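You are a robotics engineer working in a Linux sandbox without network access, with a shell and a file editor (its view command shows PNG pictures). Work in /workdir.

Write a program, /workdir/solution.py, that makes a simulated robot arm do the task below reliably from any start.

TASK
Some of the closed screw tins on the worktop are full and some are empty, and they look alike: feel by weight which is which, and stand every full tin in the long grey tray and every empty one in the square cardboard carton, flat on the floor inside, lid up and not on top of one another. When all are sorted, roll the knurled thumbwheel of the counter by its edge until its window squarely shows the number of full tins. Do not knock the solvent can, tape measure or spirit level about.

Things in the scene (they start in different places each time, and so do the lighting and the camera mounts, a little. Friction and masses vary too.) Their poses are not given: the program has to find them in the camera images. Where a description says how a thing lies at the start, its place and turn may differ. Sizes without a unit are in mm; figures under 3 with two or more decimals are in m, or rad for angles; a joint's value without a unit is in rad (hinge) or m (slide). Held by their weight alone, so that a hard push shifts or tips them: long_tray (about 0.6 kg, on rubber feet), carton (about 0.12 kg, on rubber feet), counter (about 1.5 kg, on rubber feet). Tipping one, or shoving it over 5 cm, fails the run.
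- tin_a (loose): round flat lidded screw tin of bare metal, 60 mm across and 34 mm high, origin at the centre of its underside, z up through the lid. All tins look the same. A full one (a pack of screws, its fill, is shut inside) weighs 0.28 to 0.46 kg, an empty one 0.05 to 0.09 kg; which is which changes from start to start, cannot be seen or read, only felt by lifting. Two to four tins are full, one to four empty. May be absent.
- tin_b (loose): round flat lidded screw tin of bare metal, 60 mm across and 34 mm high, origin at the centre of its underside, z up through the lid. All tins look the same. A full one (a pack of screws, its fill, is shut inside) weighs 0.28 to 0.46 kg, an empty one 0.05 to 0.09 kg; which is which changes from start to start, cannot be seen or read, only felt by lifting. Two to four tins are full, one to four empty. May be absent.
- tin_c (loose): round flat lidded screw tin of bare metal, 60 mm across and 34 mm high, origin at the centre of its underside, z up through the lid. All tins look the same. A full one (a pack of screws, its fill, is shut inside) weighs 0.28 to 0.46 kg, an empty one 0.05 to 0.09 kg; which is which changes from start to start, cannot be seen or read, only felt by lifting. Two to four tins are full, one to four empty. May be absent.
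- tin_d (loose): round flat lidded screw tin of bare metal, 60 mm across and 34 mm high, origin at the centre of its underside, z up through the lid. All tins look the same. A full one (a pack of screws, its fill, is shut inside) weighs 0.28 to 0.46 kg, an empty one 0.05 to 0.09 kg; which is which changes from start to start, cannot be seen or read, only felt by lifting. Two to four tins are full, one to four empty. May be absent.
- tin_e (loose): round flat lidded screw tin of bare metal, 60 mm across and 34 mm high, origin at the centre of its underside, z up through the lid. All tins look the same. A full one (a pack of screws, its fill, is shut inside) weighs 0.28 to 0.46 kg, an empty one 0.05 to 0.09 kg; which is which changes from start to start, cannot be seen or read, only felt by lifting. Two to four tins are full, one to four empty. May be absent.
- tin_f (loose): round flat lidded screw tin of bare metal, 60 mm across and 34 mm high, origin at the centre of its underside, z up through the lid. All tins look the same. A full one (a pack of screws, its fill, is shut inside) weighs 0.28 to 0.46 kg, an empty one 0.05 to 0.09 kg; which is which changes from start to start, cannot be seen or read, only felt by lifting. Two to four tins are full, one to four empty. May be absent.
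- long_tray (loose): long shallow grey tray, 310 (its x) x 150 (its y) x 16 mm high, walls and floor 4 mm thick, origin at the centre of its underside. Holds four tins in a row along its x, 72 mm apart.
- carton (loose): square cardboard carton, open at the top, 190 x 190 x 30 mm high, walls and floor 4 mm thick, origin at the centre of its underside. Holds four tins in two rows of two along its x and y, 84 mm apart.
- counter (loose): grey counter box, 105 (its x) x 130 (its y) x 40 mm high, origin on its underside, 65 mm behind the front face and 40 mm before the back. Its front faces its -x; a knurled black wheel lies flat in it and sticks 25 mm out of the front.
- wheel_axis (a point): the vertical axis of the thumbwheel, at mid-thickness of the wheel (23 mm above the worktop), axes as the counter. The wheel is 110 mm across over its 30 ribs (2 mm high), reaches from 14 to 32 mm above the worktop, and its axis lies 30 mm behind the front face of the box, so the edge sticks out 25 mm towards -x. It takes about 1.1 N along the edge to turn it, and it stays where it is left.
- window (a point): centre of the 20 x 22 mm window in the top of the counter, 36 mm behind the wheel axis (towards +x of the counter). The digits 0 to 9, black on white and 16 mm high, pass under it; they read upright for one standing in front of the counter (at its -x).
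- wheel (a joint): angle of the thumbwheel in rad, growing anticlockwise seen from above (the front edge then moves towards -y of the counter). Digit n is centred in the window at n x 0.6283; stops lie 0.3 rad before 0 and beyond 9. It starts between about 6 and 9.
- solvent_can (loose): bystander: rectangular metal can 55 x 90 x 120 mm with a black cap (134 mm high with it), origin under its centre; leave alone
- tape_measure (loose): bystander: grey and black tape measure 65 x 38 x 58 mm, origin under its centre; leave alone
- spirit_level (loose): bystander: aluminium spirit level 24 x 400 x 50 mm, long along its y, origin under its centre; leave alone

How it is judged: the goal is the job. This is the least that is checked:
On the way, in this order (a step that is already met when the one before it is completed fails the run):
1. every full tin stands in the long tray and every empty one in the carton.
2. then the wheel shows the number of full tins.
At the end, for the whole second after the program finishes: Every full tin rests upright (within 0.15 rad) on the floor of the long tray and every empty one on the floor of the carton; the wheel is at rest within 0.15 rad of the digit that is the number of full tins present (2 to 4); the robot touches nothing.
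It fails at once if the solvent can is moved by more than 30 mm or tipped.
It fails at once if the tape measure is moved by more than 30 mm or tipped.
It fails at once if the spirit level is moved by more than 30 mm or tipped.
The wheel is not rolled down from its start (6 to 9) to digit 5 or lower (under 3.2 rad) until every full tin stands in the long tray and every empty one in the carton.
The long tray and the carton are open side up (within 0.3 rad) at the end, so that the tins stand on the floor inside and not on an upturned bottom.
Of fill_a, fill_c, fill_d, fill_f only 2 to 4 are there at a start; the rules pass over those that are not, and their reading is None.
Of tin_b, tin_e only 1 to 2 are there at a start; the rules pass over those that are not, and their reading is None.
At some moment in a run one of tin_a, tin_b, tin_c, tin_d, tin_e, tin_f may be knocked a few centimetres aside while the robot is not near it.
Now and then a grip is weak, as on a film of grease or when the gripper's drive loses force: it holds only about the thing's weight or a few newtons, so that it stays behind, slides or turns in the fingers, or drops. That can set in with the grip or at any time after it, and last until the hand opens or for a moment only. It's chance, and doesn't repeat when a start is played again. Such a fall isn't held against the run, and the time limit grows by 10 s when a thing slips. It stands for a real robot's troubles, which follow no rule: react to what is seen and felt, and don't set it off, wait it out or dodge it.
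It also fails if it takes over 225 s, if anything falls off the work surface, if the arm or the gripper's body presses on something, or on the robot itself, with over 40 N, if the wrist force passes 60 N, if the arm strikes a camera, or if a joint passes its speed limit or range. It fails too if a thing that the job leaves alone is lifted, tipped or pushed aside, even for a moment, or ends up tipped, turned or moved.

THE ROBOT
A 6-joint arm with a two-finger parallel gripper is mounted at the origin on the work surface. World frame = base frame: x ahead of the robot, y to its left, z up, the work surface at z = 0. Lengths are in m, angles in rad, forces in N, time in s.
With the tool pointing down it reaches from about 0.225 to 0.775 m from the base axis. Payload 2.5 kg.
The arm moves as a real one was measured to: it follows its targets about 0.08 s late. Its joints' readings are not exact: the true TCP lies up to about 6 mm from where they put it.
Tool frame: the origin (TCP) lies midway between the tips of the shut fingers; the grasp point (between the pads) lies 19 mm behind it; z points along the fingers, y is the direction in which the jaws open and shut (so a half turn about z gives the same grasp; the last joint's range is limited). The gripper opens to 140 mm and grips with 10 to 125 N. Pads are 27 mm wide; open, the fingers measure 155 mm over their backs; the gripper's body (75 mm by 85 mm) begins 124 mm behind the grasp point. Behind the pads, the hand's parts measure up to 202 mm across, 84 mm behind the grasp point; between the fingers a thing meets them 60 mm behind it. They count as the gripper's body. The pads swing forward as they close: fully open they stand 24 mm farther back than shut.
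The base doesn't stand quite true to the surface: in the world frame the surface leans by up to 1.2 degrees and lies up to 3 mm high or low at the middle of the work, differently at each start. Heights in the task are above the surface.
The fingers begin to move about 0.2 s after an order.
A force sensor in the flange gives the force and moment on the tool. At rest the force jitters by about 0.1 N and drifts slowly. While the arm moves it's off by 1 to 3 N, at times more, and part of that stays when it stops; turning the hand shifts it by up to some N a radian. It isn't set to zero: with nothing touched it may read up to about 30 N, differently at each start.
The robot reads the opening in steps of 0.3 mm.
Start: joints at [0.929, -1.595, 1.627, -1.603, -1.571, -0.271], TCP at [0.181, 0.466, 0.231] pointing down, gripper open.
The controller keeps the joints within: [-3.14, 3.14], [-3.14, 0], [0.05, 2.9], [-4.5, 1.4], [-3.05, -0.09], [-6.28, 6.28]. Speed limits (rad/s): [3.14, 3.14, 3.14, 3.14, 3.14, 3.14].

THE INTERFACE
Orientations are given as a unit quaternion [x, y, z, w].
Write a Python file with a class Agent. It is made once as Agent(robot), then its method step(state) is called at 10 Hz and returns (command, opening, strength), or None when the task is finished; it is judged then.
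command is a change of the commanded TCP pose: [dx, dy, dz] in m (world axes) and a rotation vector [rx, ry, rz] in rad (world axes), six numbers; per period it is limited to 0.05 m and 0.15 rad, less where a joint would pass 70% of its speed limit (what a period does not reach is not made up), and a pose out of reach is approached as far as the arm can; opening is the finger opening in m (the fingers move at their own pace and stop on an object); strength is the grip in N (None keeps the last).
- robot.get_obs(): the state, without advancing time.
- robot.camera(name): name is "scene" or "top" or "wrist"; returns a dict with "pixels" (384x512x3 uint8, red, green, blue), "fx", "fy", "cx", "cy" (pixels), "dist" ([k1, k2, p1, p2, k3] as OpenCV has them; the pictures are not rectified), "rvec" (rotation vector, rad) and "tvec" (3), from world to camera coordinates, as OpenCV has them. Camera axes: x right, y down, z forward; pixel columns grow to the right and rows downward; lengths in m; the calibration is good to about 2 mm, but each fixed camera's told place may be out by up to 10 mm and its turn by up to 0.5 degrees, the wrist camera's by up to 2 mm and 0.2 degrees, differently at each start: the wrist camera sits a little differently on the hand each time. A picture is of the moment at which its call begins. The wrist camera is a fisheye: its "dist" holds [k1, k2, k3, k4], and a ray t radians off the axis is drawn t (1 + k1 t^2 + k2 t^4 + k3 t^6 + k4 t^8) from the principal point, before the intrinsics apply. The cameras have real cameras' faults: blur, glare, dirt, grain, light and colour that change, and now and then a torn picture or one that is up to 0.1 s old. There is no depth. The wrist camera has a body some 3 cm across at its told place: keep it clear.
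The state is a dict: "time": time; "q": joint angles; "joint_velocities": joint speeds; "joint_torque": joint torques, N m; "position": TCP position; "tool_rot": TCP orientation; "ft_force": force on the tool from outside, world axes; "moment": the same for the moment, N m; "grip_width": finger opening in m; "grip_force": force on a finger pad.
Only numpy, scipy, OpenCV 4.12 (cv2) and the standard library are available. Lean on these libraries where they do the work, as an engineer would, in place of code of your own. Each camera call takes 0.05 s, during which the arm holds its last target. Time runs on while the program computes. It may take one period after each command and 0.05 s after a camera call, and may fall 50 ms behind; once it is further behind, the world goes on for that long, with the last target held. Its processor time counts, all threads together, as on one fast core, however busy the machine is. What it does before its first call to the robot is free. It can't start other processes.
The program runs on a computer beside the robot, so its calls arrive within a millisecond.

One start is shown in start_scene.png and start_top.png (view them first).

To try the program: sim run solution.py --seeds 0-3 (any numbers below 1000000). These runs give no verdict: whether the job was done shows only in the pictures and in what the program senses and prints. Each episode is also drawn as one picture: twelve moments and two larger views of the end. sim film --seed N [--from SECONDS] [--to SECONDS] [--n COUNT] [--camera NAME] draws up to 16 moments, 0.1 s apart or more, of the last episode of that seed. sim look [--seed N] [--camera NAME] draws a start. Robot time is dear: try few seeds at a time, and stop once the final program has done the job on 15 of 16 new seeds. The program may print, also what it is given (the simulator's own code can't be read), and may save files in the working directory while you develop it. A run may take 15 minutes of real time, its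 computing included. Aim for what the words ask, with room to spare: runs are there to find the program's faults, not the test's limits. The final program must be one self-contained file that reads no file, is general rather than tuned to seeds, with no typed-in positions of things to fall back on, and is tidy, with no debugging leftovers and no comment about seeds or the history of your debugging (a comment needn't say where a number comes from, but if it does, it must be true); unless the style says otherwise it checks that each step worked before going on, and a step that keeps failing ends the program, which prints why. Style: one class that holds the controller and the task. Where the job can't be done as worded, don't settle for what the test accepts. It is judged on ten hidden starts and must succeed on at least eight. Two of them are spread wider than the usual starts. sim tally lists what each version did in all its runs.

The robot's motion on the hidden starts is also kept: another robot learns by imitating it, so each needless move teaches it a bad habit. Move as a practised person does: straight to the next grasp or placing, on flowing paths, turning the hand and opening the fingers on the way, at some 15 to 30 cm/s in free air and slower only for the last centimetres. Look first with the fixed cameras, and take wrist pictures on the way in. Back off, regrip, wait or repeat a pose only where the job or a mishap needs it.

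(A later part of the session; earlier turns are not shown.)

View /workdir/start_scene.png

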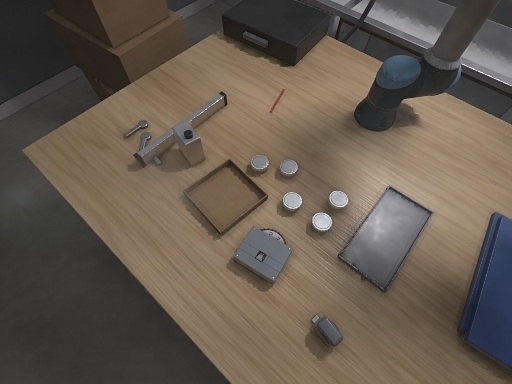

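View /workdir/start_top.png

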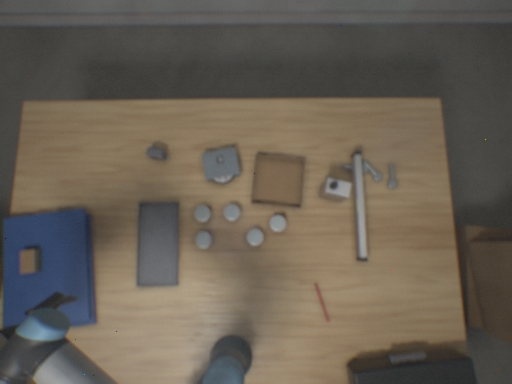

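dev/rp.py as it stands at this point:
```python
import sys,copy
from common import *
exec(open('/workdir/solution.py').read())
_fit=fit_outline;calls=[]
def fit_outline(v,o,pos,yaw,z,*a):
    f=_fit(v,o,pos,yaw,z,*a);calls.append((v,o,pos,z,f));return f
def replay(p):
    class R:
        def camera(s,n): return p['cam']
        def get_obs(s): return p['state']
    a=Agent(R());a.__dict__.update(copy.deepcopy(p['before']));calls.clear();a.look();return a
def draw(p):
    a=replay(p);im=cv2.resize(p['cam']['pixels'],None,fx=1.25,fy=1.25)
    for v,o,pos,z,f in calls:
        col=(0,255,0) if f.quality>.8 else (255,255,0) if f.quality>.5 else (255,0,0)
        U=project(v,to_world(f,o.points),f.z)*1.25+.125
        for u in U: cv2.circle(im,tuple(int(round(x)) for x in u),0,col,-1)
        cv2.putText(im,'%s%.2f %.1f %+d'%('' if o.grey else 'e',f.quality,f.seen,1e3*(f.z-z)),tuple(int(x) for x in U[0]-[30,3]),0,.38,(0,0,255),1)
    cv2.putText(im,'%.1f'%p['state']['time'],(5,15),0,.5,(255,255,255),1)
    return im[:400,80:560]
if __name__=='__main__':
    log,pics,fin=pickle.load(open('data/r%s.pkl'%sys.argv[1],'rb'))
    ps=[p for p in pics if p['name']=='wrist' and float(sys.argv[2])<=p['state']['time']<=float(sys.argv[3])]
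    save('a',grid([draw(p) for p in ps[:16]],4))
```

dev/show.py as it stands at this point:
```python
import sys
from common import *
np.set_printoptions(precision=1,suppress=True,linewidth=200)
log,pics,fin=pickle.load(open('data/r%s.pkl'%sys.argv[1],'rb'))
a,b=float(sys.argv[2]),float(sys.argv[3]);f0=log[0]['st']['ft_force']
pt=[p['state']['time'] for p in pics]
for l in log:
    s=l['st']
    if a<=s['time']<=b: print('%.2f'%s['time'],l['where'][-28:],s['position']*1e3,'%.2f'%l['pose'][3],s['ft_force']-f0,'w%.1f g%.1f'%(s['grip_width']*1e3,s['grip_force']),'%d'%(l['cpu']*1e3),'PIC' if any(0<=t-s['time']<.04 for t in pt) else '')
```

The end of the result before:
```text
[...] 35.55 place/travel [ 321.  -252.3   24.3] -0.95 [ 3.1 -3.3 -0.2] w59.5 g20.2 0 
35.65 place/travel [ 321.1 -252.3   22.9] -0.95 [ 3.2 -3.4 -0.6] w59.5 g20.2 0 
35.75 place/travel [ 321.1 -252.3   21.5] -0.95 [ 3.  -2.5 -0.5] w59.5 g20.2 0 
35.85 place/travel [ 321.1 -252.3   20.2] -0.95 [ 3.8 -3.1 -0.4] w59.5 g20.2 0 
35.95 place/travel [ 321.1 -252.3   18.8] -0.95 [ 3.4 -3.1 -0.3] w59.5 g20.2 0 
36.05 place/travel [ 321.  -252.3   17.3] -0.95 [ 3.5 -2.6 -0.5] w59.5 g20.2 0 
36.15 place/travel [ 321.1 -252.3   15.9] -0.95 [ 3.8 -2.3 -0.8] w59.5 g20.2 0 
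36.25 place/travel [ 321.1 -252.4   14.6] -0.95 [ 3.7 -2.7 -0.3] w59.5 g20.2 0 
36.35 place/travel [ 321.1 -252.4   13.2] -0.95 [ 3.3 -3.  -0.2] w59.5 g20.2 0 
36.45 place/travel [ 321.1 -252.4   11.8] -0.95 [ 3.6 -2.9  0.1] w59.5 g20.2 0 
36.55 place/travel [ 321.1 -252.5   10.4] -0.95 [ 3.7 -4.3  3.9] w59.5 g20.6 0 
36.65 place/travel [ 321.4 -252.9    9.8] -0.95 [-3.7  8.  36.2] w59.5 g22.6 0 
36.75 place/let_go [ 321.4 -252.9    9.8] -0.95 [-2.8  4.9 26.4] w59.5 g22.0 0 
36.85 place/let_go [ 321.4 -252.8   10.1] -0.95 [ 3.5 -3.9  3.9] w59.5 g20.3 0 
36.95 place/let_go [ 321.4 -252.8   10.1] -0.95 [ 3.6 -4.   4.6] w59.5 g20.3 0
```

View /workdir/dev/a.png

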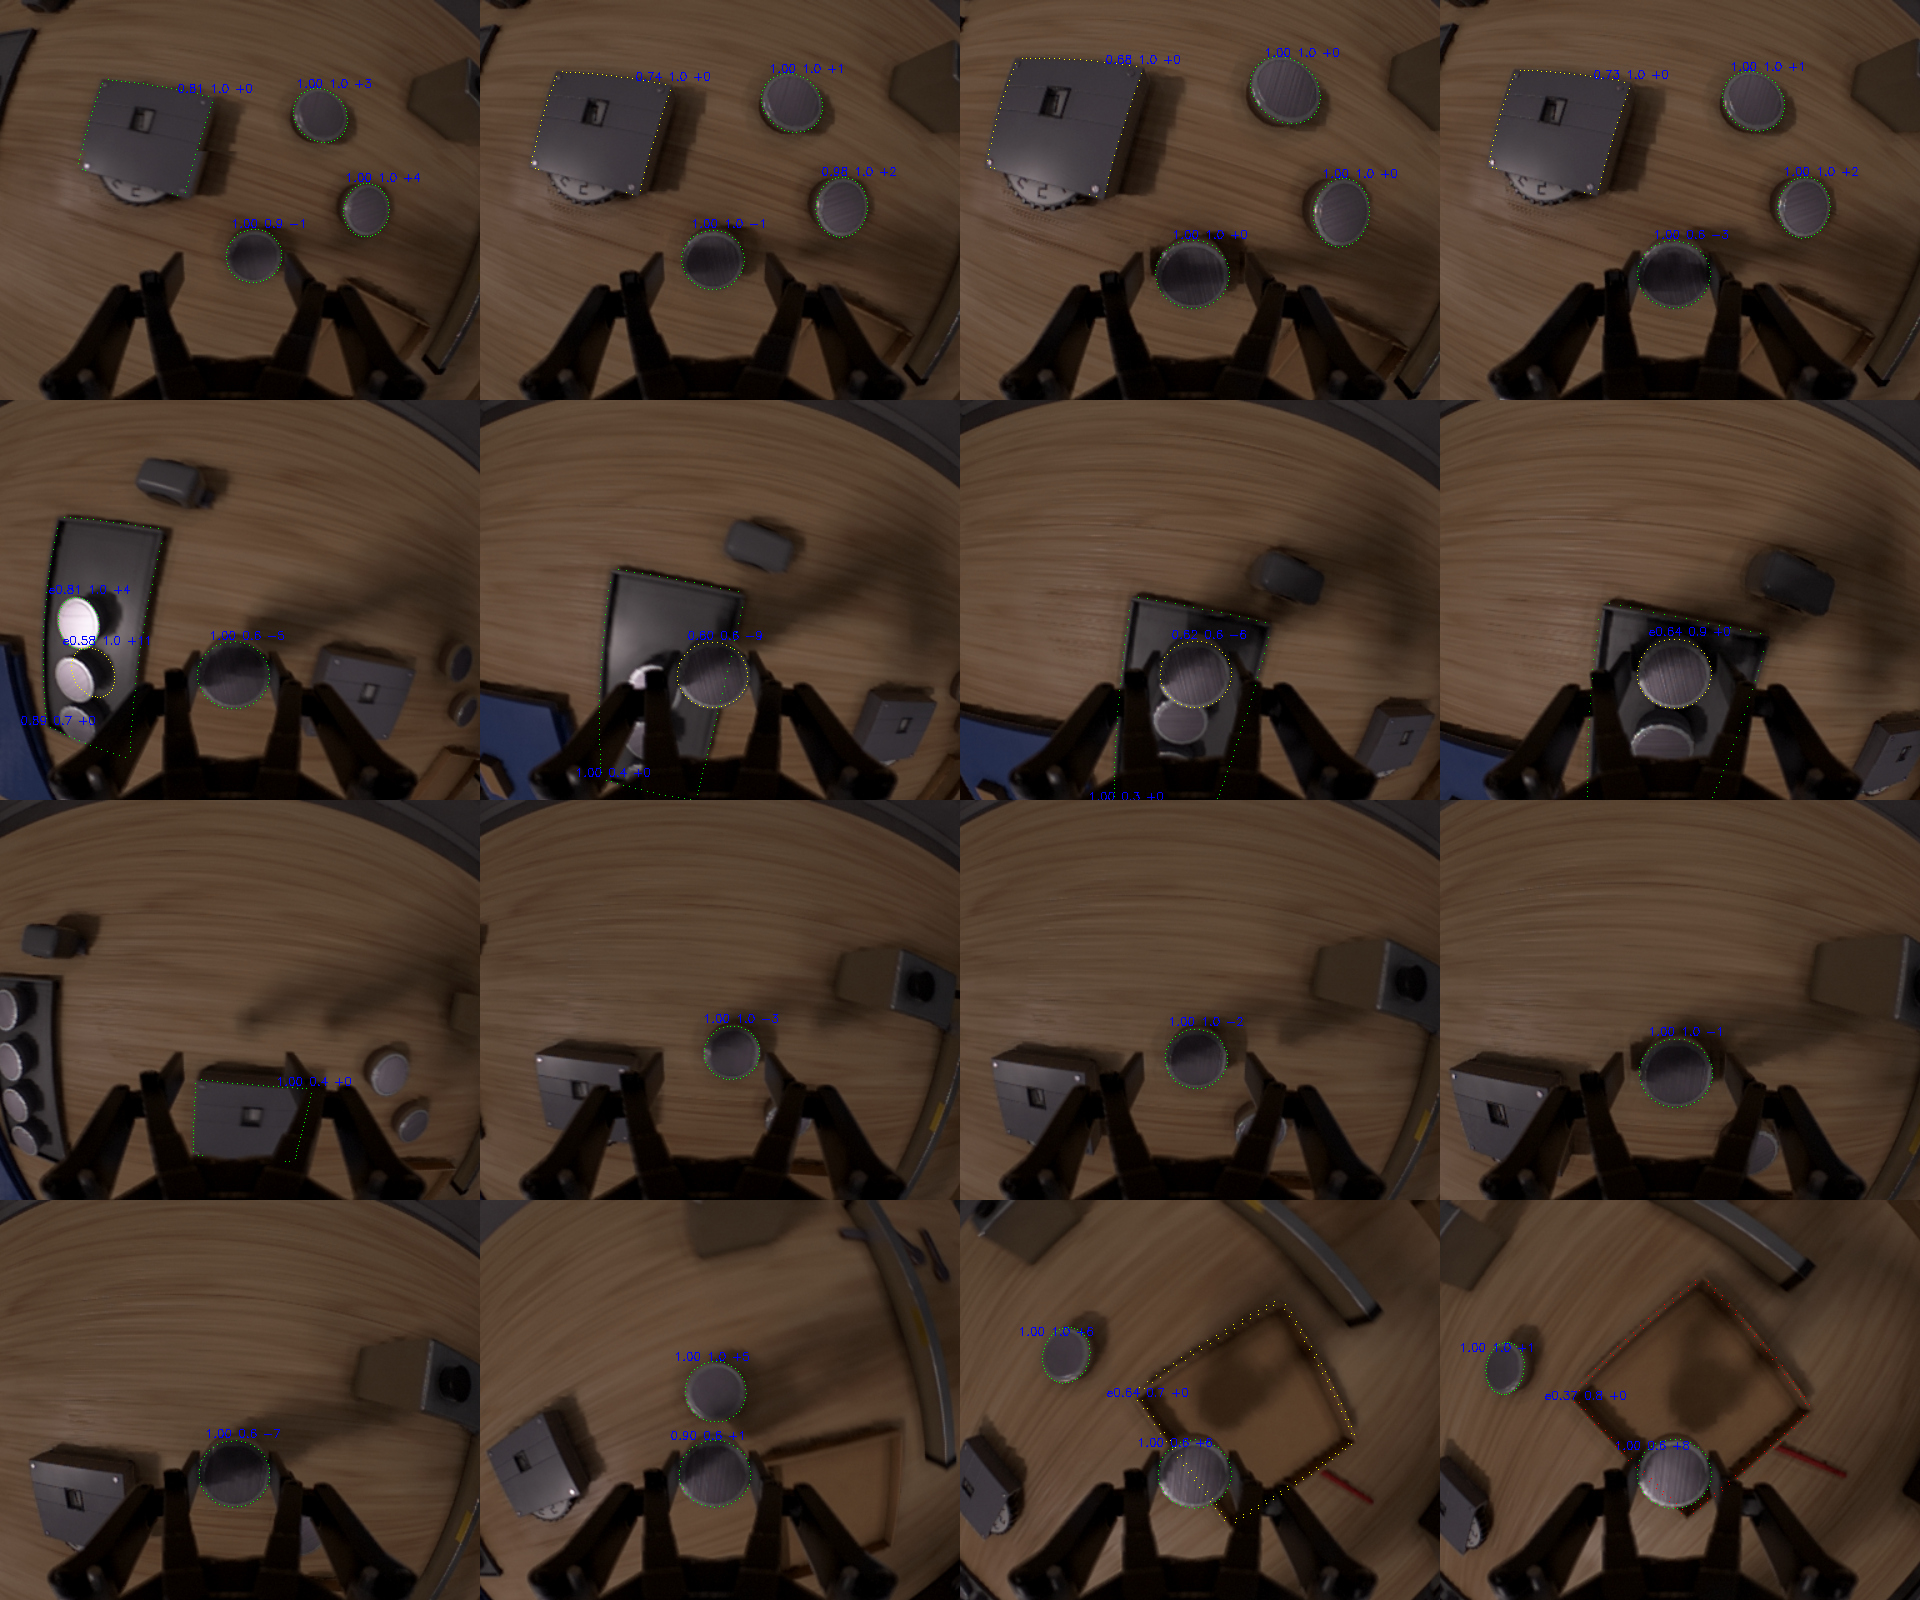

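```bash
cd /workdir/dev; python3 show.py 4 10.5 16 | cut -c1-110; cat > cf.py <<'E'
from rp import *
name=sys.argv[1]
for s in sys.argv[2:]:
    log,pics,fin=pickle.load(open('data/r%s.pkl'%s,'rb'));out=[];c=fin['things'][name]
    for p in pics:
        if p['name']!='wrist' or abs(make_view(p['cam']).nadir-c.pos)>.22: continue
        a=replay(p)
        for v,o,pos,z,f in calls:
            if o is SHAPES[name] and f.seen>.5: d=(f.pos-c.pos)*1e3;out.append('%+.0f,%+.0f,%+.0f(%.2f)'%(d.real,d.imag,100*(f.yaw-c.yaw),f.quality))
    print(s,*out)
E
python3 cf.py carton 0 1 2 3 4 5 6 7; python3 cf.py tray 0 2 4 5 7
```

```text
10.53 place/travel [510.8 118.4  64.7] 1.06 [ 0.5 -1.3 -4.6] w58.7 g20.6 0 
10.63 place/travel [508.4 134.3  72.9] 0.97 [-0.4 -1.9 -3.6] w58.7 g20.6 0 
10.73 place/travel [504.5 156.5  76.1] 0.88 [ 0.5 -2.4 -3.6] w58.7 g20.6 0 
10.83 place/travel [499.9 181.7  76.3] 0.79 [ 1.3 -0.3 -4.4] w58.7 g20.6 60 PIC
10.98 place/travel [495.  208.9  76.2] 0.70 [ 1.8 -0.5 -3.3] w58.7 g20.6 0 
11.08 place/travel [490.9 233.2  76.7] 0.61 [ 0.5  1.9 -1.7] w58.7 g20.6 0 
11.18 place/travel [486.4 259.   77.6] 0.52 [-0.3 -0.6 -4.1] w58.7 g20.6 0 
11.28 place/travel [482.  284.9  78.9] 0.43 [-0.2  1.  -2.9] w58.7 g20.6 0 
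11.38 place/travel [477.7 310.5  80.3] 0.35 [-2.1  3.8 -3.8] w58.7 g20.6 50 PIC
11.53 place/travel [473.2 336.2  80.9] 0.30 [ 0.9  1.7 -4.1] w58.7 g20.7 0 
11.63 place/travel [470.3 354.4  78.5] 0.28 [ 0.8  2.6 -4.2] w58.7 g20.7 0 
11.73 place/travel [468.1 366.3  71.6] 0.28 [ 0.2  4.5 -3.3] w58.7 g20.7 45 PIC
11.88 place/travel [467.  370.5  64.1] 0.28 [-0.3  2.6 -2.7] w58.7 g20.7 0 
11.98 place/travel [467.9 370.7  65.6] 0.28 [ 0.5  2.5 -4. ] w58.7 g20.7 0 
12.08 place/travel [472.2 372.2  72.1] 0.28 [ 0.6  2.3 -3.5] w58.7 g20.7 0 
12.18 place/travel [477.7 374.   75.8] 0.28 [ 0.8  3.6 -2.5] w58.7 g20.7 0 
12.28 place/travel [479.9 374.7  74.7] 0.28 [ 0.6  2.6 -3.2] w58.7 g20.7 0 
12.38 place/travel [480.1 374.8  72.6] 0.28 [ 0.2  2.8 -1.6] w58.7 g20.7 0 
12.48 place/travel [480.  374.7  70.5] 0.28 [ 0.1  3.  -3.7] w58.7 g20.7 0 
12.58 place/travel [480.  374.7  69.1] 0.28 [ 0.2  3.  -3.4] w58.7 g20.7 0 
12.68 place/travel [480.  374.8  67.6] 0.28 [ 0.9  2.9 -2.8] w58.7 g20.7 0 
12.78 place/travel [480.  374.7  66.2] 0.28 [ 0.5  2.3 -2.5] w58.7 g20.7 0 
12.88 place/travel [480.  374.7  64.8] 0.28 [ 0.3  3.1 -3.4] w58.7 g20.7 0 
12.98 place/travel [480.  374.7  63.5] 0.28 [ 0.5  2.6 -2.2] w58.7 g20.7 0 
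13.08 place/travel [480.  374.7  62.1] 0.28 [-0.   3.3 -2.7] w58.7 g20.7 0 
13.18 place/travel [480.  374.7  60.6] 0.28 [ 0.6  3.1 -2.5] w58.7 g20.7 0 
13.28 place/travel [480.  374.7  59.3] 0.28 [ 0.6  3.8 -2.3] w58.7 g20.7 0 
13.38 place/travel [480.  374.7  57.8] 0.28 [ 0.1  3.6 -2.5] w58.7 g20.7 0 
13.48 place/travel [480.  374.7  56.4] 0.28 [ 0.2  3.  -3. ] w58.7 g20.7 0 
13.58 place/travel [480.  374.7  55. ] 0.28 [ 0.3  3.3 -2.9] w58.7 g20.7 0 
13.68 place/travel [480.  374.7  53.7] 0.28 [ 0.   4.  -2.7] w58.7 g20.7 0 
13.78 place/travel [480.  374.8  52.3] 0.28 [ 0.   2.9 -3.1] w58.7 g20.7 0 
13.88 place/travel [480.1 374.7  50.9] 0.28 [-0.6  2.8  0.8] w58.7 g21.0 0 
13.98 place/travel [480.5 375.   50.2] 0.28 [-2.   2.4 10. ] w58.7 g21.6 0 
14.08 place/let_go [480.6 375.1  50.1] 0.28 [-0.2  2.8  8.2] w58.7 g21.4 0 
14.18 place/let_go [480.6 375.   50.5] 0.28 [1.1 3.1 2. ] w58.7 g20.9 0 
14.28 place/let_go [480.6 375.   50.5] 0.28 [1.4 3.3 2.2] w58.7 g21.0 0 
14.38 pick/reach_for/travel [480.3 374.8  50.2] 0.28 [0.3 3.3 0.6] w75.6 g0.0 72 PIC
14.53 pick/reach_for/travel [480.1 374.8  51.3] 0.28 [0.4 2.7 0.7] w75.9 g0.0 0 
14.63 pick/reach_for/travel [479.9 373.1  56.5] 0.28 [ 0.4  3.9 -0.2] w75.9 g0.0 0 
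14.73 pick/reach_for/travel [479.3 365.3  65.5] 0.27 [ 0.3  4.1 -0.9] w75.9 g0.0 0 
14.83 pick/reach_for/travel [478.3 349.   73.4] 0.27 [0.2 3.3 0.8] w87.8 g0.0 0 
14.93 pick/reach_for/travel [476.4 326.   76.4] 0.26 [-0.3  3.6 -0.4] w88.1 g0.0 0 
15.03 pick/reach_for/travel [474.  299.8  76.6] 0.26 [ 1.   3.2 -0.7] w88.1 g0.0 0 
15.13 pick/reach_for/travel [471.8 273.2  76.6] 0.25 [ 1.4  4.4 -1.4] w88.1 g0.0 0 
15.23 pick/reach_for/travel [469.4 246.5  76.6] 0.24 [ 1.3  1.7 -0.1] w88.1 g0.0 0 
15.33 pick/reach_for/travel [467.1 219.9  76.6] 0.24 [ 2.5  2.  -1.2] w88.1 g0.0 42 PIC
15.48 pick/reach_for/travel [464.7 191.6  76.6] 0.23 [-0.2  4.3  0.3] w88.1 g0.0 0 
15.58 pick/reach_for/travel [462.5 166.6  76.5] 0.22 [0.  3.2 0.1] w88.1 g0.0 0 
15.68 pick/reach_for/travel [460.2 140.   76.6] 0.22 [-0.   2.5  0.8] w88.1 g0.0 0 
15.78 pick/reach_for/travel [457.9 113.3  76.6] 0.21 [ 0.2  2.2 -0. ] w88.1 g0.0 0 
15.88 pick/reach_for/travel [455.7  86.8  75.8] 0.20 [1.4 2.  0.9] w88.1 g0.0 0 
15.98 pick/reach_for/travel [453.7  61.9  72.2] 0.20 [-0.2  1.8 -0.6] w88.1 g0.0 25 PIC
0 +1,-3,-0(0.62) +1,-5,-0(0.46) -0,+0,+0(0.51) +6,-3,-0(0.64)
1 -1,-3,-0(0.82) -2,-2,-0(0.71) -3,-1,+0(0.55) -6,-2,-1(0.43) -6,+2,-0(0.49) -3,-0,+0(0.52) -2,+3,-0(0.47) -3,-0,+0(0.51) +3,+2,+0(0.76) +4,+2,+0(0.88) +3,+1,-0(0.77) +3,+1,-0(0.82)
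2 +2,+1,-1(0.57) +1,+2,-0(0.56) -1,+2,+1(0.51) -1,+2,+1(0.50) +3,+4,-0(0.54) +3,+3,+1(0.55) +5,+4,+2(0.48) +3,+3,-1(0.55) +3,-0,+0(0.53) -4,-0,+1(0.71) -5,-1,+1(0.70) -0,-1,-0(0.57) -1,-3,+0(0.81)
3 -1,-2,-1(0.56) -0,+1,+2(0.52) +1,+1,+2(0.44) +0,+2,+2(0.39) -1,+2,-0(0.58) -1,+2,-0(0.48) -1,+1,+0(0.43) -1,+1,-0(0.50) +2,+2,-0(0.51) +1,-2,+0(0.44) +2,-2,-1(0.49) +2,-2,-1(0.38) +1,-3,-0(0.29) +1,+0,-1(0.25) +1,-4,-0(0.32) +0,-2,-0(0.38) -6,-2,+1(0.48) -3,-2,+1(0.42) -2,+0,+1(0.35) -2,-2,+1(0.62)
4 +2,+1,-3(0.51) +3,-0,-1(0.52) +2,+1,-1(0.45) +2,-0,+1(0.37) +1,-0,+0(0.41) +2,+2,+0(0.37) +2,+2,-0(0.44) +2,+2,-0(0.53) +2,+2,+0(0.50) +2,+2,-0(0.50) +2,+2,-0(0.50) +3,+2,-0(0.48) +3,+2,+0(0.45) +3,+2,-0(0.42) +1,-0,+0(0.37) -1,-1,-0(0.51) -1,-1,+0(0.54) +1,-0,+1(0.33)
5 +1,-0,-1(0.64) -3,+1,-0(0.37) -2,+0,+0(0.38) -1,+1,+0(0.46) +1,-0,+1(0.59) +1,-1,-0(0.68) -3,+0,-0(0.62) +0,-0,-0(0.66) +2,+0,-0(0.42)
6 +3,-0,-1(0.79) +3,+1,-1(0.77) -0,-0,+0(0.65) +3,+0,+1(0.61)
7 -1,+3,-1(0.54) -0,+1,-1(0.46) +0,-2,+0(0.34) +0,+1,-0(0.45) +1,-5,+1(0.39) +3,-3,+0(0.35) -0,+1,-0(0.31) +0,+1,-0(0.36) -0,+1,-0(0.32) -0,+1,-0(0.33) -0,+1,+0(0.33) +0,+1,+0(0.38) +0,+0,+0(0.36) -1,+0,+0(0.42) -3,-1,-1(0.49) +1,-0,-0(0.44) +1,-0,-0(0.44) +0,+6,+0(0.40) +5,+3,-1(0.44) +6,+2,-0(0.50) +2,+2,-0(0.52) +1,+2,-0(0.50) +2,+2,-0(0.50) +2,+2,-0(0.48) +3,+2,-1(0.51) -1,-3,+2(0.48) -5,-2,+1(0.44) -1,-1,+0(0.46)
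0 +2,-3,-0(0.77) +3,-6,+0(0.51) -0,-5,+0(0.67) -1,-4,-0(0.67) -0,-5,+0(0.92) -1,-5,+0(0.91) +1,-3,+0(0.97) +2,-4,+0(1.00) +1,-4,+0(0.86) +1,-6,-0(0.71) -0,-11,+0(0.77) -1,-6,+1(0.86) -1,-1,+0(0.98) -1,-0,+0(1.00) -1,-1,-0(0.98) -2,-4,+1(0.83) -2,+1,+0(0.89) -1,+1,+0(0.88) +0,+1,-0(0.80) +0,-4,+0(0.64)
2 +1,-5,-0(0.99) -0,-7,-0(0.99) -1,-7,+0(0.99) -2,-5,+1(0.72) -2,-6,+1(1.00) -2,-6,+0(0.93) +0,-3,+1(0.97) +1,-3,-0(1.00) +1,-3,+0(1.00) -0,-5,-1(1.00) +0,+1,+0(1.00) +1,+1,+0(1.00) -2,-2,+1(0.81) -1,-0,+0(0.89) +0,+0,+0(1.00) -0,+1,-0(0.95) -1,-6,-0(0.98)
4 +0,+2,-0(0.99) -0,-1,-0(1.00) -1,-2,+0(1.00) -2,-2,+0(1.00) -1,-2,+0(1.00) -1,-2,+0(1.00) +0,+0,+0(1.00) +0,-0,+0(0.98) +0,-0,+0(1.00) -0,-2,+0(1.00) -3,-5,-0(0.99) -3,-5,-0(1.00) -3,-3,+0(1.00) -3,-3,-0(1.00) -1,-1,+0(1.00) -0,+0,+0(1.00) +0,+1,+0(1.00) +1,+1,+0(1.00) -1,-1,-1(1.00)
5 +1,+3,-0(0.84) +8,+0,-0(0.52) +7,+0,-1(0.58) -5,+1,-0(0.72) -5,+1,-1(0.64) -4,+2,-0(0.50) +6,+1,-1(0.80) +5,-1,-1(0.91) +1,-1,-0(0.97) +0,-1,-0(1.00) -1,-4,-0(0.97) -2,-3,+0(0.97) -3,-2,+0(0.96) -2,-3,+0(1.00) -1,-2,+0(0.79) +1,-1,-0(1.00) -2,-4,-0(0.99) -3,+0,+1(0.81) +0,+1,+0(1.00) +1,+1,+0(1.00) +1,+0,-0(1.00) -1,-4,+0(0.89)
7 -4,+1,-0(0.84) -6,-3,-0(0.82) -6,-4,+0(0.89) -6,-2,+1(0.96) -5,-4,+0(0.96) +3,+1,+0(1.00) +2,+1,-0(1.00) +1,-0,-0(1.00) -1,-4,+0(1.00)
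```

```bash
cd /workdir/dev; python3 rp.py 4 4.5 15; python3 - <<'E'
from rp import *
log,pics,fin=pickle.load(open('data/r4.pkl','rb'))
for p in pics:
    if 4<p['state']['time']<16:
        b=p['before'];print('%.1f'%p['state']['time'],[complex(np.round(t.pos,3)) for t in b['tins']],b['held'] and (b['held'].hang,b['held'].offset))
E
```

View /workdir/dev/a.png

```text
4.0 [(0.509+0.21j), (0.505+0.11j), (0.415-0.12j), (0.53-0.055j), (0.45+0.025j)] (np.float64(0.011763828370843804), 0j)
4.4 [(0.509+0.21j), (0.505+0.11j), (0.415-0.12j), (0.53-0.055j), (0.45+0.025j)] (np.float64(0.011763828370843804), np.complex128(-0.0038436509153160713+0j))
5.1 [(0.509+0.21j), (0.505+0.11j), (0.415-0.12j), (0.53-0.055j), (0.45+0.025j)] (np.float64(0.011763828370843804), np.complex128(-0.003937687379361944+0j))
5.5 [(0.509+0.21j), (0.505+0.11j), (0.415-0.12j), (0.53-0.055j), (0.45+0.025j)] (np.float64(0.011763828370843804), np.complex128(-0.003937687379361944+0j))
6.7 [(0.536+0.362j), (0.505+0.11j), (0.415-0.12j), (0.53-0.055j), (0.45+0.025j)] None
7.5 [(0.535+0.363j), (0.505+0.11j), (0.415-0.12j), (0.53-0.055j), (0.45+0.025j)] None
8.1 [(0.535+0.363j), (0.505+0.11j), (0.415-0.12j), (0.53-0.055j), (0.45+0.025j)] None
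8.4 [(0.535+0.363j), (0.51+0.11j), (0.415-0.12j), (0.53-0.055j), (0.45+0.025j)] None
8.9 [(0.535+0.363j), (0.513+0.109j), (0.415-0.12j), (0.53-0.055j), (0.45+0.025j)] None
9.9 [(0.535+0.363j), (0.514+0.108j), (0.415-0.12j), (0.53-0.055j), (0.45+0.025j)] (np.float64(0.011482181261528505), 0j)
10.8 [(0.534+0.363j), (0.514+0.108j), (0.415-0.12j), (0.53-0.055j), (0.45+0.025j)] (np.float64(0.011482181261528505), np.complex128(-0.0029748931372343564+0j))
11.4 [(0.534+0.363j), (0.514+0.108j), (0.415-0.12j), (0.53-0.055j), (0.45+0.025j)] (np.float64(0.018606907863585615), np.complex128(-0.0037093566425263967+0j))
11.7 [(0.534+0.363j), (0.514+0.108j), (0.415-0.12j), (0.53-0.055j), (0.45+0.025j)] (np.float64(0.018606907863585615), np.complex128(-0.0037093566425263967+0j))
14.4 [(0.535+0.364j), (0.465+0.37j), (0.415-0.12j), (0.53-0.055j), (0.45+0.025j)] None
15.3 [(0.536+0.365j), (0.465+0.37j), (0.415-0.12j), (0.53-0.055j), (0.45+0.025j)] None
16.0 [(0.536+0.365j), (0.464+0.371j), (0.415-0.12j), (0.53-0.055j), (0.45+0.025j)] None
```

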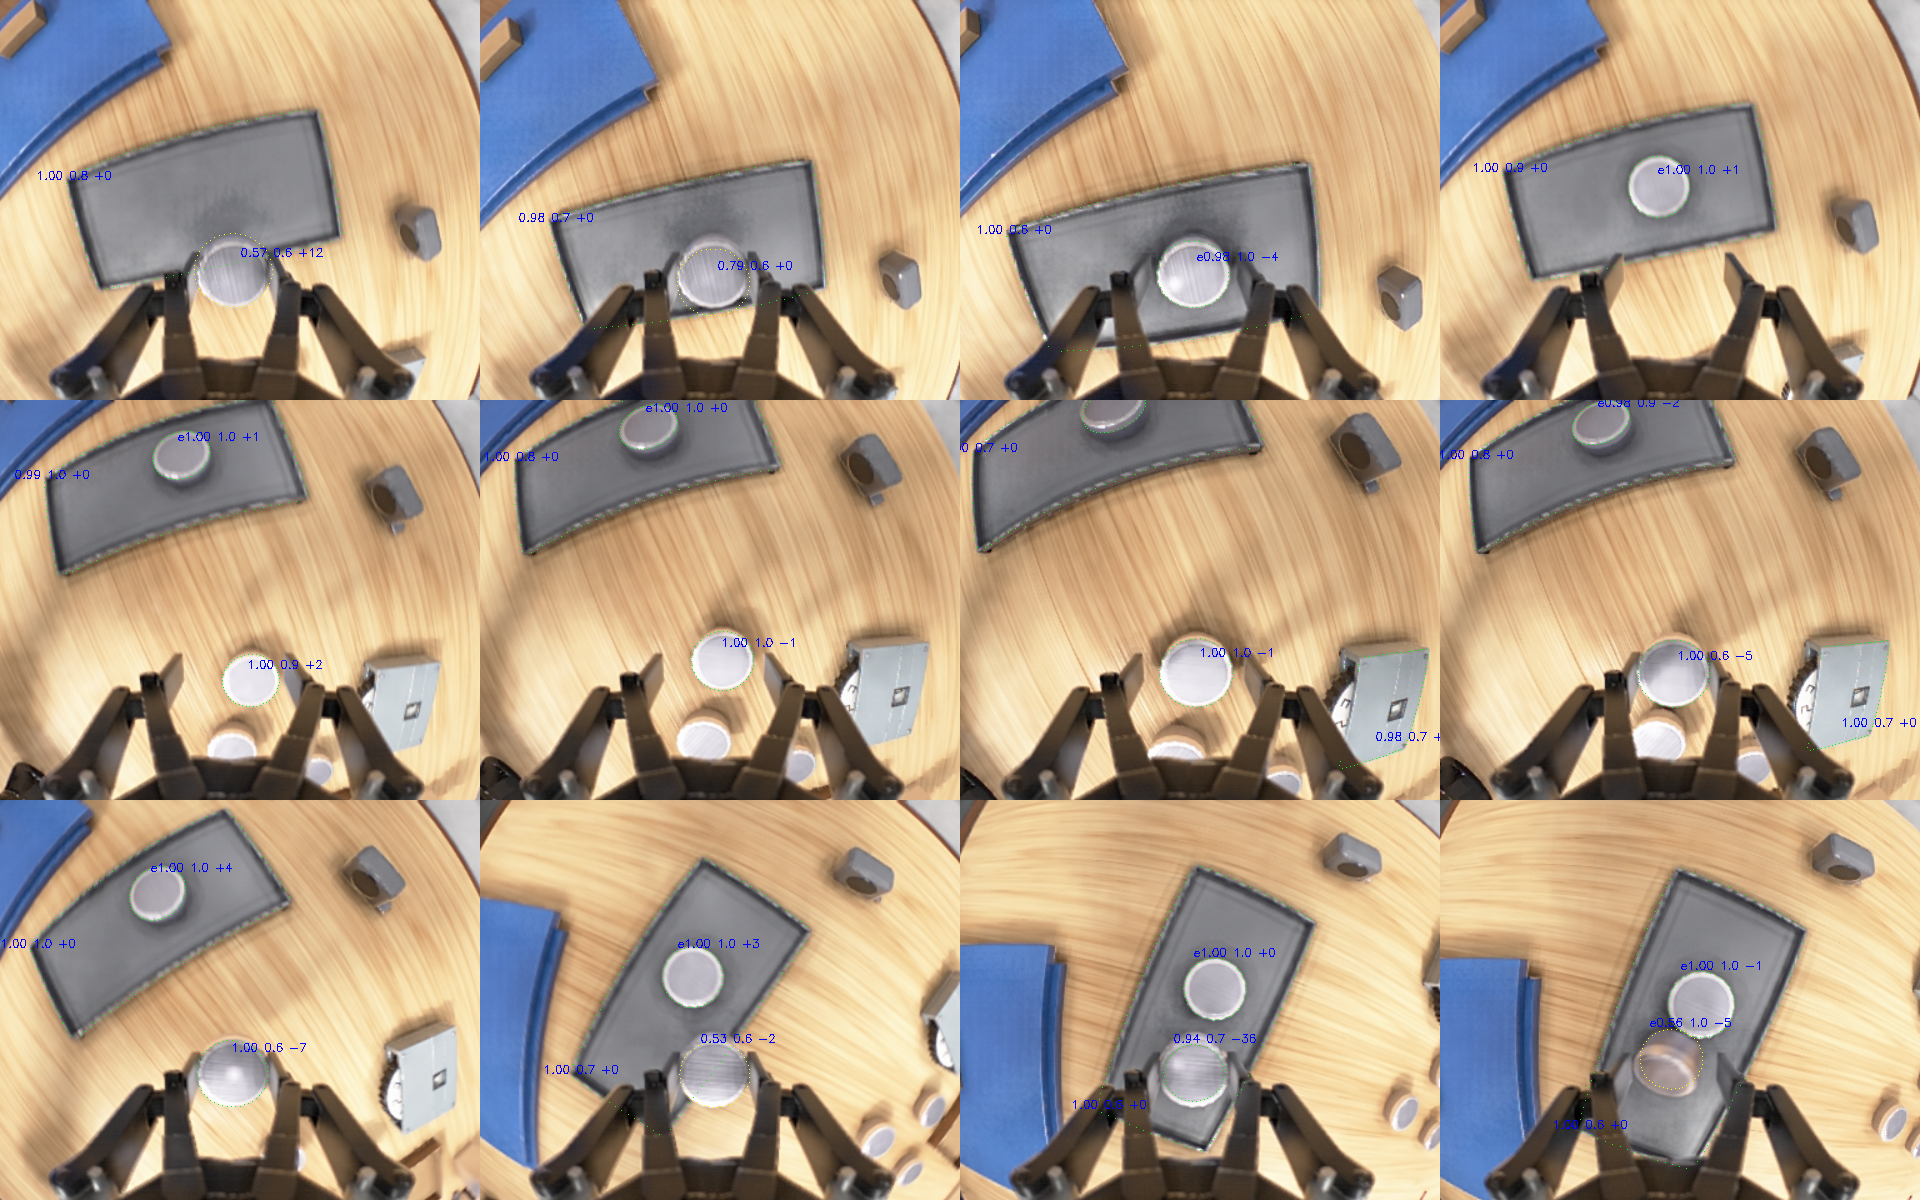

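```bash
cd /workdir/dev; cat > tt.py <<'E'
from rp import *
def ringscore(view,place,z):
    g=make_grid(place,64,64,.0015)
    return match_outline([view],g,TIN_IN_TRAY,z)[0][30:35,30:35].max()
for s in sys.argv[1:]:
    log,pics,fin=pickle.load(open('data/r%s.pkl'%s,'rb'));T=[];F=[]
    for p in pics:
        if p['name']!='wrist': continue
        a=Agent(None);a.__dict__.update(copy.deepcopy(p['before']));a.state=p['state'];v=make_view(p['cam']);tray=a.things['tray']
        if abs(v.nadir-tray.pos)>.2: continue
        mask_hand(v,a.measured_pose(),p['state']['grip_width'])
        if a.held: a.see_held_tin(v,a.measured_pose())
        g=make_grid(v.nadir,160,160,.003);z=a.surface(tray.pos)+.038
        sc=match_outline([v],g,TIN_IN_TRAY,z)[0]
        for q in peaks(g,sc,.2):
            if a.container_at(q,.02) is not tray or abs(q-v.nadir)>.15: continue
            f=_fit(v,TIN_IN_TRAY,q,0,z,.003)
            d=min(abs(t.pos-q) for t in a.tins)
            (T if d<.008 else F).append('%.2f/%.2f/%.2f/%+d'%(sc[g==q][0],f.quality,ringscore(v,f.pos,f.z),1e3*(f.z-z))+('' if d<.008 else '@%d'%(d*1e3)))
    print(s,'T',*T);print('   F',*F)
E
python3 tt.py 0 1 2 3 4 5 6 7
```

```text
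Traceback (most recent call last):
  File "/workdir/dev/tt.py", line 17, in <module>
    f=_fit(v,TIN_IN_TRAY,q,0,z,.003)
      ^^^^
NameError: name '_fit' is not defined
```

```bash
cd /workdir/dev; sed -i 's/_fit(v/fit_outline(v/' tt.py; python3 tt.py 0 1 2 3 4 5 6 7
```

```text
0 T 0.51/0.70/0.66/-1 0.39/0.40/0.88/+5 0.61/0.64/0.59/-2 0.44/0.42/0.63/+14 0.58/0.62/0.85/+6 0.39/0.40/0.79/+7 0.69/0.83/0.88/+1 0.60/0.56/0.87/+2 0.62/0.62/0.86/+0 0.56/0.81/0.89/+0 0.41/0.54/0.58/-3 0.64/0.62/0.71/+12 0.37/0.40/0.64/+12 0.69/0.69/0.83/+9 0.49/0.54/0.89/+7 0.30/0.41/0.67/+3 0.77/0.85/0.85/+3 0.68/0.60/0.90/+2 0.70/0.83/0.84/+0 0.62/0.94/0.93/+0 0.53/0.67/0.87/+0 0.51/0.73/0.59/-1 0.53/0.52/0.85/+10 0.42/0.54/0.66/+15 0.36/0.48/0.63/+13
   F 0.27/0.46/0.33/+3@287 0.23/0.39/0.28/+31@220 0.26/0.40/0.28/+0@224 0.27/0.40/0.30/+0@216 0.29/0.42/0.30/+13@216 0.30/0.44/0.32/+14@216 0.28/0.38/0.32/+25@158 0.25/0.44/0.31/+0@234 0.29/0.46/0.32/+12@237 0.27/0.44/0.29/+17@89 0.26/0.44/0.31/+17@90 0.26/0.44/0.28/+18@100 0.30/0.58/0.25/+10@99 0.28/0.53/0.21/-6@44 0.23/0.85/0.34/-58@15 0.37/0.56/0.41/+7@23 0.33/0.60/0.53/-45@25 0.25/0.46/0.27/+31@40 0.22/0.42/0.23/+30@37 0.25/0.42/0.23/+19@33 0.20/0.48/0.26/+25@45 0.23/0.42/0.23/+1@32 0.21/0.46/0.25/+15@40 0.38/0.67/0.40/+11@22 0.29/0.68/0.53/-45@28 0.27/0.46/0.37/+3@21 0.21/0.48/0.25/+18@41 0.69/0.96/0.92/+1@8 0.21/0.58/0.17/-4@55 0.29/0.56/0.49/-35@23 0.25/0.38/0.28/+1@31 0.24/0.46/0.44/-25@25 0.20/0.35/0.20/+2@47
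1 T 0.54/0.84/0.61/-2 0.64/0.93/0.68/+0 0.67/0.98/0.88/-9 0.79/0.73/0.91/+0 0.66/0.67/0.74/-2 0.66/0.73/0.82/-2 0.76/1.00/0.89/-4 0.68/0.81/0.81/-2 0.61/0.79/0.76/-4
   F 0.31/0.42/0.31/+18@172 0.29/0.50/0.31/+21@245 0.32/0.48/0.34/+0@241 0.28/0.44/0.31/+17@166 0.27/0.46/0.30/+11@251 0.28/0.42/0.29/+0@255 0.26/0.44/0.27/-8@174 0.22/0.59/0.22/-9@245 0.21/0.40/0.23/+6@226 0.28/0.42/0.32/+17@145 0.26/0.40/0.27/-1@143 0.24/0.44/0.26/+0@147 0.32/0.50/0.33/+15@82 0.29/0.46/0.31/+11@150 0.29/0.40/0.30/+7@154 0.25/0.52/0.30/-24@18 0.20/0.31/0.22/+0@59 0.30/0.44/0.30/-19@161 0.27/0.58/0.26/+14@165 0.22/0.46/0.21/+3@38 0.24/0.36/0.24/+0@53
2 T 0.69/1.00/0.85/-4 0.81/0.71/0.93/+0 0.56/0.71/0.64/-3 0.46/1.00/0.49/+9 0.83/1.00/0.94/+0 0.81/1.00/0.95/+0 0.84/1.00/0.93/+0 0.70/0.98/0.87/+0 0.42/0.88/0.62/-4 0.82/0.88/0.89/+2 0.78/0.81/0.93/+5 0.91/0.94/0.88/+3 0.89/1.00/0.93/+2 0.51/0.83/0.60/-2 0.88/0.98/0.87/+0 0.87/0.92/0.90/+0 0.80/1.00/0.92/-4 0.85/0.92/0.91/+0 0.80/0.96/0.87/+0 0.80/0.98/0.90/-3 0.73/1.00/0.81/-2 0.89/1.00/0.91/+3 0.75/0.75/0.78/+2
   F 0.33/0.40/0.36/+27@213 0.29/0.40/0.32/+0@200 0.30/0.35/0.31/+20@207 0.29/0.40/0.30/+3@133 0.29/0.42/0.32/+25@218 0.22/0.31/0.38/+3@197 0.20/0.47/0.22/-3@138 0.30/0.52/0.33/+23@231 0.31/0.44/0.32/+12@90 0.20/0.38/0.21/+2@58 0.37/0.40/0.38/+17@93 0.33/0.44/0.35/+9@90 0.27/0.35/0.29/+11@96 0.22/0.50/0.19/+0@105 0.30/0.70/0.28/+31@100 0.29/0.69/0.23/-18@103 0.26/0.27/0.18/-9@22 0.24/0.47/0.20/+5@38 0.73/0.69/0.87/+7@8 0.31/0.48/0.33/+26@28 0.26/0.46/0.22/+19@54 0.25/0.62/0.44/-29@18 0.21/0.33/0.20/+22@32 0.26/0.42/0.30/+20@32 0.26/0.58/0.40/-31@13 0.26/0.58/0.37/-29@47 0.23/0.42/0.22/+22@52 0.21/0.46/0.19/-1@53 0.29/0.42/0.28/+2@26 0.28/0.50/0.32/-11@18 0.26/0.38/0.29/+4@17 0.24/0.46/0.24/-6@46 0.23/0.33/0.26/+0@54 0.21/0.42/0.23/-3@51 0.29/0.44/0.30/+8@23 0.27/0.50/0.30/-4@24 0.24/0.65/0.37/-25@27 0.27/0.46/0.26/+2@31 0.21/0.50/0.23/-18@47 0.23/0.42/0.23/-4@33 0.23/0.44/0.26/-4@58 0.22/0.46/0.26/-9@56 0.38/0.44/0.33/+0@19 0.24/0.47/0.23/+10@50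 0.20/0.35/0.23/+0@51 0.41/0.50/0.34/+7@24 0.38/0.56/0.35/-7@25 0.28/0.44/0.27/+11@24
3 T 0.64/0.98/0.90/-7 0.72/0.85/0.92/-8 0.55/0.58/0.68/-2 0.28/0.96/0.33/-10 0.63/1.00/0.89/-6 0.73/0.60/0.79/+1 0.49/0.52/0.57/+0 0.86/0.98/0.95/+8 0.83/0.67/0.84/+5 0.87/1.00/0.96/+0 0.86/0.71/0.92/-1 0.87/0.79/0.95/+0 0.82/0.69/0.91/-2 0.57/0.76/0.68/-4 0.57/0.71/0.65/+0
   F 0.31/0.52/0.31/+27@251 0.30/0.50/0.30/+12@167 0.29/0.50/0.30/+25@237 0.29/0.42/0.28/+4@150 0.32/0.50/0.36/+5@243 0.31/0.46/0.32/+17@163 0.29/0.44/0.27/-3@244 0.31/0.44/0.31/+9@248 0.30/0.53/0.29/+20@245 0.32/0.40/0.34/+10@149 0.31/0.40/0.30/+6@140 0.25/0.66/0.24/-7@92 0.31/0.44/0.31/+6@146 0.30/0.46/0.31/+6@149 0.29/0.58/0.28/+22@86 0.21/0.35/0.21/+8@61 0.20/0.53/0.18/-35@52 0.45/0.58/0.51/-6@17 0.31/0.52/0.35/+22@157 0.23/0.40/0.23/+11@152 0.31/0.52/0.35/+19@164 0.30/0.44/0.29/+6@159 0.32/0.46/0.33/+6@160 0.30/0.50/0.33/+22@161 0.33/0.53/0.33/+18@93 0.33/0.48/0.33/+22@88 0.21/0.35/0.22/+7@67 0.46/0.58/0.52/+0@16 0.30/0.48/0.32/+7@87 0.40/0.62/0.43/-22@19 0.32/0.54/0.40/-33@18 0.23/0.48/0.25/+28@55 0.22/0.35/0.24/+12@56 0.30/0.38/0.31/+3@17 0.29/0.44/0.29/+20@77 0.23/0.40/0.24/+4@50 0.21/0.31/0.23/+18@57 0.27/0.40/0.28/+4@75 0.23/0.35/0.21/+11@62 0.22/0.40/0.24/-1@52 0.22/0.33/0.23/+5@58 0.31/0.53/0.30/-9@91 0.29/0.67/0.27/+14@105 0.24/0.83/0.21/-1@100 0.27/0.63/0.29/-27@51
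4 T 0.64/0.98/0.83/-4 0.86/1.00/0.95/+1 0.78/1.00/0.86/+2 0.83/1.00/0.91/+4 0.87/1.00/0.95/+3 0.88/1.00/0.95/+0 0.78/1.00/0.92/-1 0.79/1.00/0.88/+5
   F 0.31/0.40/0.30/+14@184 0.29/0.46/0.32/+15@247 0.28/0.40/0.31/+40@205 0.27/0.44/0.30/+13@170 0.27/0.38/0.32/+1@140 0.27/0.42/0.29/+22@221 0.28/0.42/0.29/+11@202 0.27/0.42/0.29/+3@139 0.25/0.42/0.25/+4@155 0.28/0.38/0.29/+17@198 0.27/0.42/0.32/+7@138 0.25/0.46/0.25/+6@154 0.28/0.40/0.29/+21@206 0.27/0.42/0.33/+2@141 0.28/0.38/0.28/+3@205 0.28/0.40/0.31/+1@141 0.24/0.42/0.26/+25@161 0.29/0.44/0.32/+29@146 0.28/0.40/0.32/+28@216 0.26/0.44/0.28/+15@229 0.26/0.42/0.30/+13@220 0.31/0.42/0.31/+19@90 0.28/0.46/0.27/+1@135 0.21/0.37/0.19/-1@60 0.29/0.42/0.33/+8@89 0.27/0.44/0.30/+4@89 0.27/0.42/0.31/+27@95 0.29/0.44/0.31/+0@91 0.28/0.42/0.30/+29@92 0.28/0.42/0.29/+31@91 0.27/0.38/0.30/+8@87 0.21/0.44/0.20/+7@60 0.21/0.33/0.22/+14@58 0.20/0.31/0.21/+6@63 0.44/0.56/0.32/-5@15 0.28/0.38/0.30/+17@88 0.28/0.35/0.29/+3@87 0.23/0.35/0.18/+0@53 0.27/0.40/0.28/+5@93
5 T 0.52/0.68/0.67/-5 0.83/0.83/0.90/-2 0.94/0.85/0.97/-3 0.45/1.00/0.46/-10 0.56/0.72/0.60/-4 0.89/1.00/0.96/+0 0.76/0.71/0.92/+2 0.85/1.00/0.92/-3 0.79/0.96/0.94/-2 0.85/1.00/0.91/-2 0.74/1.00/0.94/-2 0.59/0.73/0.57/-3 0.68/0.66/0.58/+1
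   F 0.35/0.52/0.31/+17@221 0.31/0.50/0.31/+4@214 0.31/0.44/0.30/+7@211 0.27/0.33/0.23/+1@160 0.27/0.31/0.29/+0@139 0.23/0.27/0.23/+5@178 0.31/0.44/0.32/+4@216 0.30/0.42/0.30/+6@141 0.30/0.48/0.33/+8@231 0.28/0.48/0.33/+32@289 0.32/0.49/0.33/+0@231 0.29/0.46/0.31/+26@292 0.29/0.44/0.33/+5@152 0.25/0.70/0.23/+3@88 0.22/0.35/0.23/+4@67 0.32/0.50/0.33/-1@82 0.28/0.48/0.31/+28@155 0.28/0.42/0.30/+14@154 0.23/0.42/0.25/+1@59 0.21/0.40/0.26/+3@60 0.21/0.71/0.20/-23@57 0.25/0.40/0.27/+29@56 0.39/0.67/0.49/-34@30 0.39/0.76/0.46/-34@32 0.40/0.62/0.45/-42@32 0.21/0.35/0.19/+8@57 0.39/0.69/0.49/-40@26 0.28/0.38/0.30/+4@164 0.27/0.38/0.29/-2@168 0.24/0.42/0.24/+0@61 0.34/0.46/0.36/+29@165 0.29/0.38/0.33/+2@167 0.32/0.44/0.26/+3@90 0.31/0.35/0.34/+5@95 0.23/0.33/0.24/+0@65 0.22/0.64/0.13/+0@28 0.41/0.65/0.42/-19@27 0.41/0.60/0.44/-23@22 0.22/0.90/0.22/+36@77 0.30/0.50/0.30/+4@84 0.23/0.35/0.25/+16@61 0.27/0.44/0.32/+19@82 0.21/0.33/0.22/+23@61 0.21/0.54/0.16/+16@56 0.21/0.45/0.22/-11@60 0.21/0.42/0.24/-1@53 0.26/0.42/0.30/+4@75 0.21/0.39/0.26/-21@50 0.27/0.59/0.28/-10@106 0.25/0.31/0.26/+7@65 0.28/0.85/0.21/+8@102 0.21/0.89/0.23/-76@14
6 T 0.59/0.80/0.61/-2 0.68/1.00/0.83/+3 0.65/1.00/0.76/-2 0.81/0.98/0.80/+3 0.43/1.00/0.50/+0 0.80/1.00/0.80/-1 0.67/0.88/0.82/+0 0.83/1.00/0.80/-1 0.74/1.00/0.86/-1 0.47/0.82/0.76/+0 0.79/0.79/0.78/+4 0.74/0.98/0.63/+4 0.63/0.94/0.72/+2 0.80/1.00/0.84/+0 0.76/0.98/0.68/-1 0.66/0.81/0.78/+0 0.76/1.00/0.83/-1 0.71/1.00/0.83/+0 0.62/1.00/0.66/-3 0.59/1.00/0.75/+1
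   F 0.30/0.42/0.27/-3@218 0.28/0.42/0.26/+6@137 0.22/0.48/0.23/-11@319 0.28/0.44/0.25/+3@127 0.27/0.42/0.24/-2@211 0.29/0.46/0.26/+0@209 0.27/0.33/0.24/-3@128 0.27/0.35/0.26/-5@128 0.27/0.42/0.24/+2@206 0.28/0.38/0.26/+9@129 0.25/0.40/0.25/+4@204 0.28/0.35/0.26/+6@129 0.26/0.40/0.26/+5@204 0.27/0.40/0.25/+2@222 0.27/0.42/0.23/+3@141 0.30/0.38/0.26/+0@92 0.30/0.42/0.27/+8@93 0.27/0.42/0.27/-2@95 0.23/0.44/0.18/+5@100 0.28/0.77/0.26/-14@101 0.27/0.61/0.22/+12@102 0.23/0.38/0.25/+0@55 0.22/0.40/0.23/+18@37 0.23/0.44/0.21/+13@45 0.23/0.35/0.20/+2@29 0.20/0.46/0.23/-9@59 0.24/0.44/0.23/+6@31 0.22/0.38/0.20/-5@41 0.24/0.46/0.22/+10@42 0.23/0.46/0.23/+6@57 0.22/0.44/0.24/-11@55 0.22/0.46/0.21/+5@42 0.22/0.46/0.20/-1@36 0.21/0.48/0.17/-13@45 0.20/0.56/0.24/-17@54 0.21/0.46/0.20/+4@34
7 T 0.70/1.00/0.92/-6 0.64/0.76/0.63/-2 0.68/1.00/0.93/-4
   F 0.30/0.40/0.30/+36@306 0.30/0.40/0.30/-2@240 0.31/0.38/0.33/+4@197 0.30/0.44/0.30/+13@278 0.30/0.40/0.29/+8@202 0.30/0.38/0.34/+9@154 0.29/0.38/0.32/+0@149 0.21/0.31/0.19/+2@59 0.30/0.40/0.30/+16@155 0.30/0.40/0.33/-2@154 0.31/0.42/0.34/+25@161 0.31/0.42/0.33/+24@159 0.31/0.40/0.32/+6@158 0.30/0.40/0.34/+27@162 0.32/0.40/0.34/+7@86 0.31/0.38/0.32/+8@89
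```

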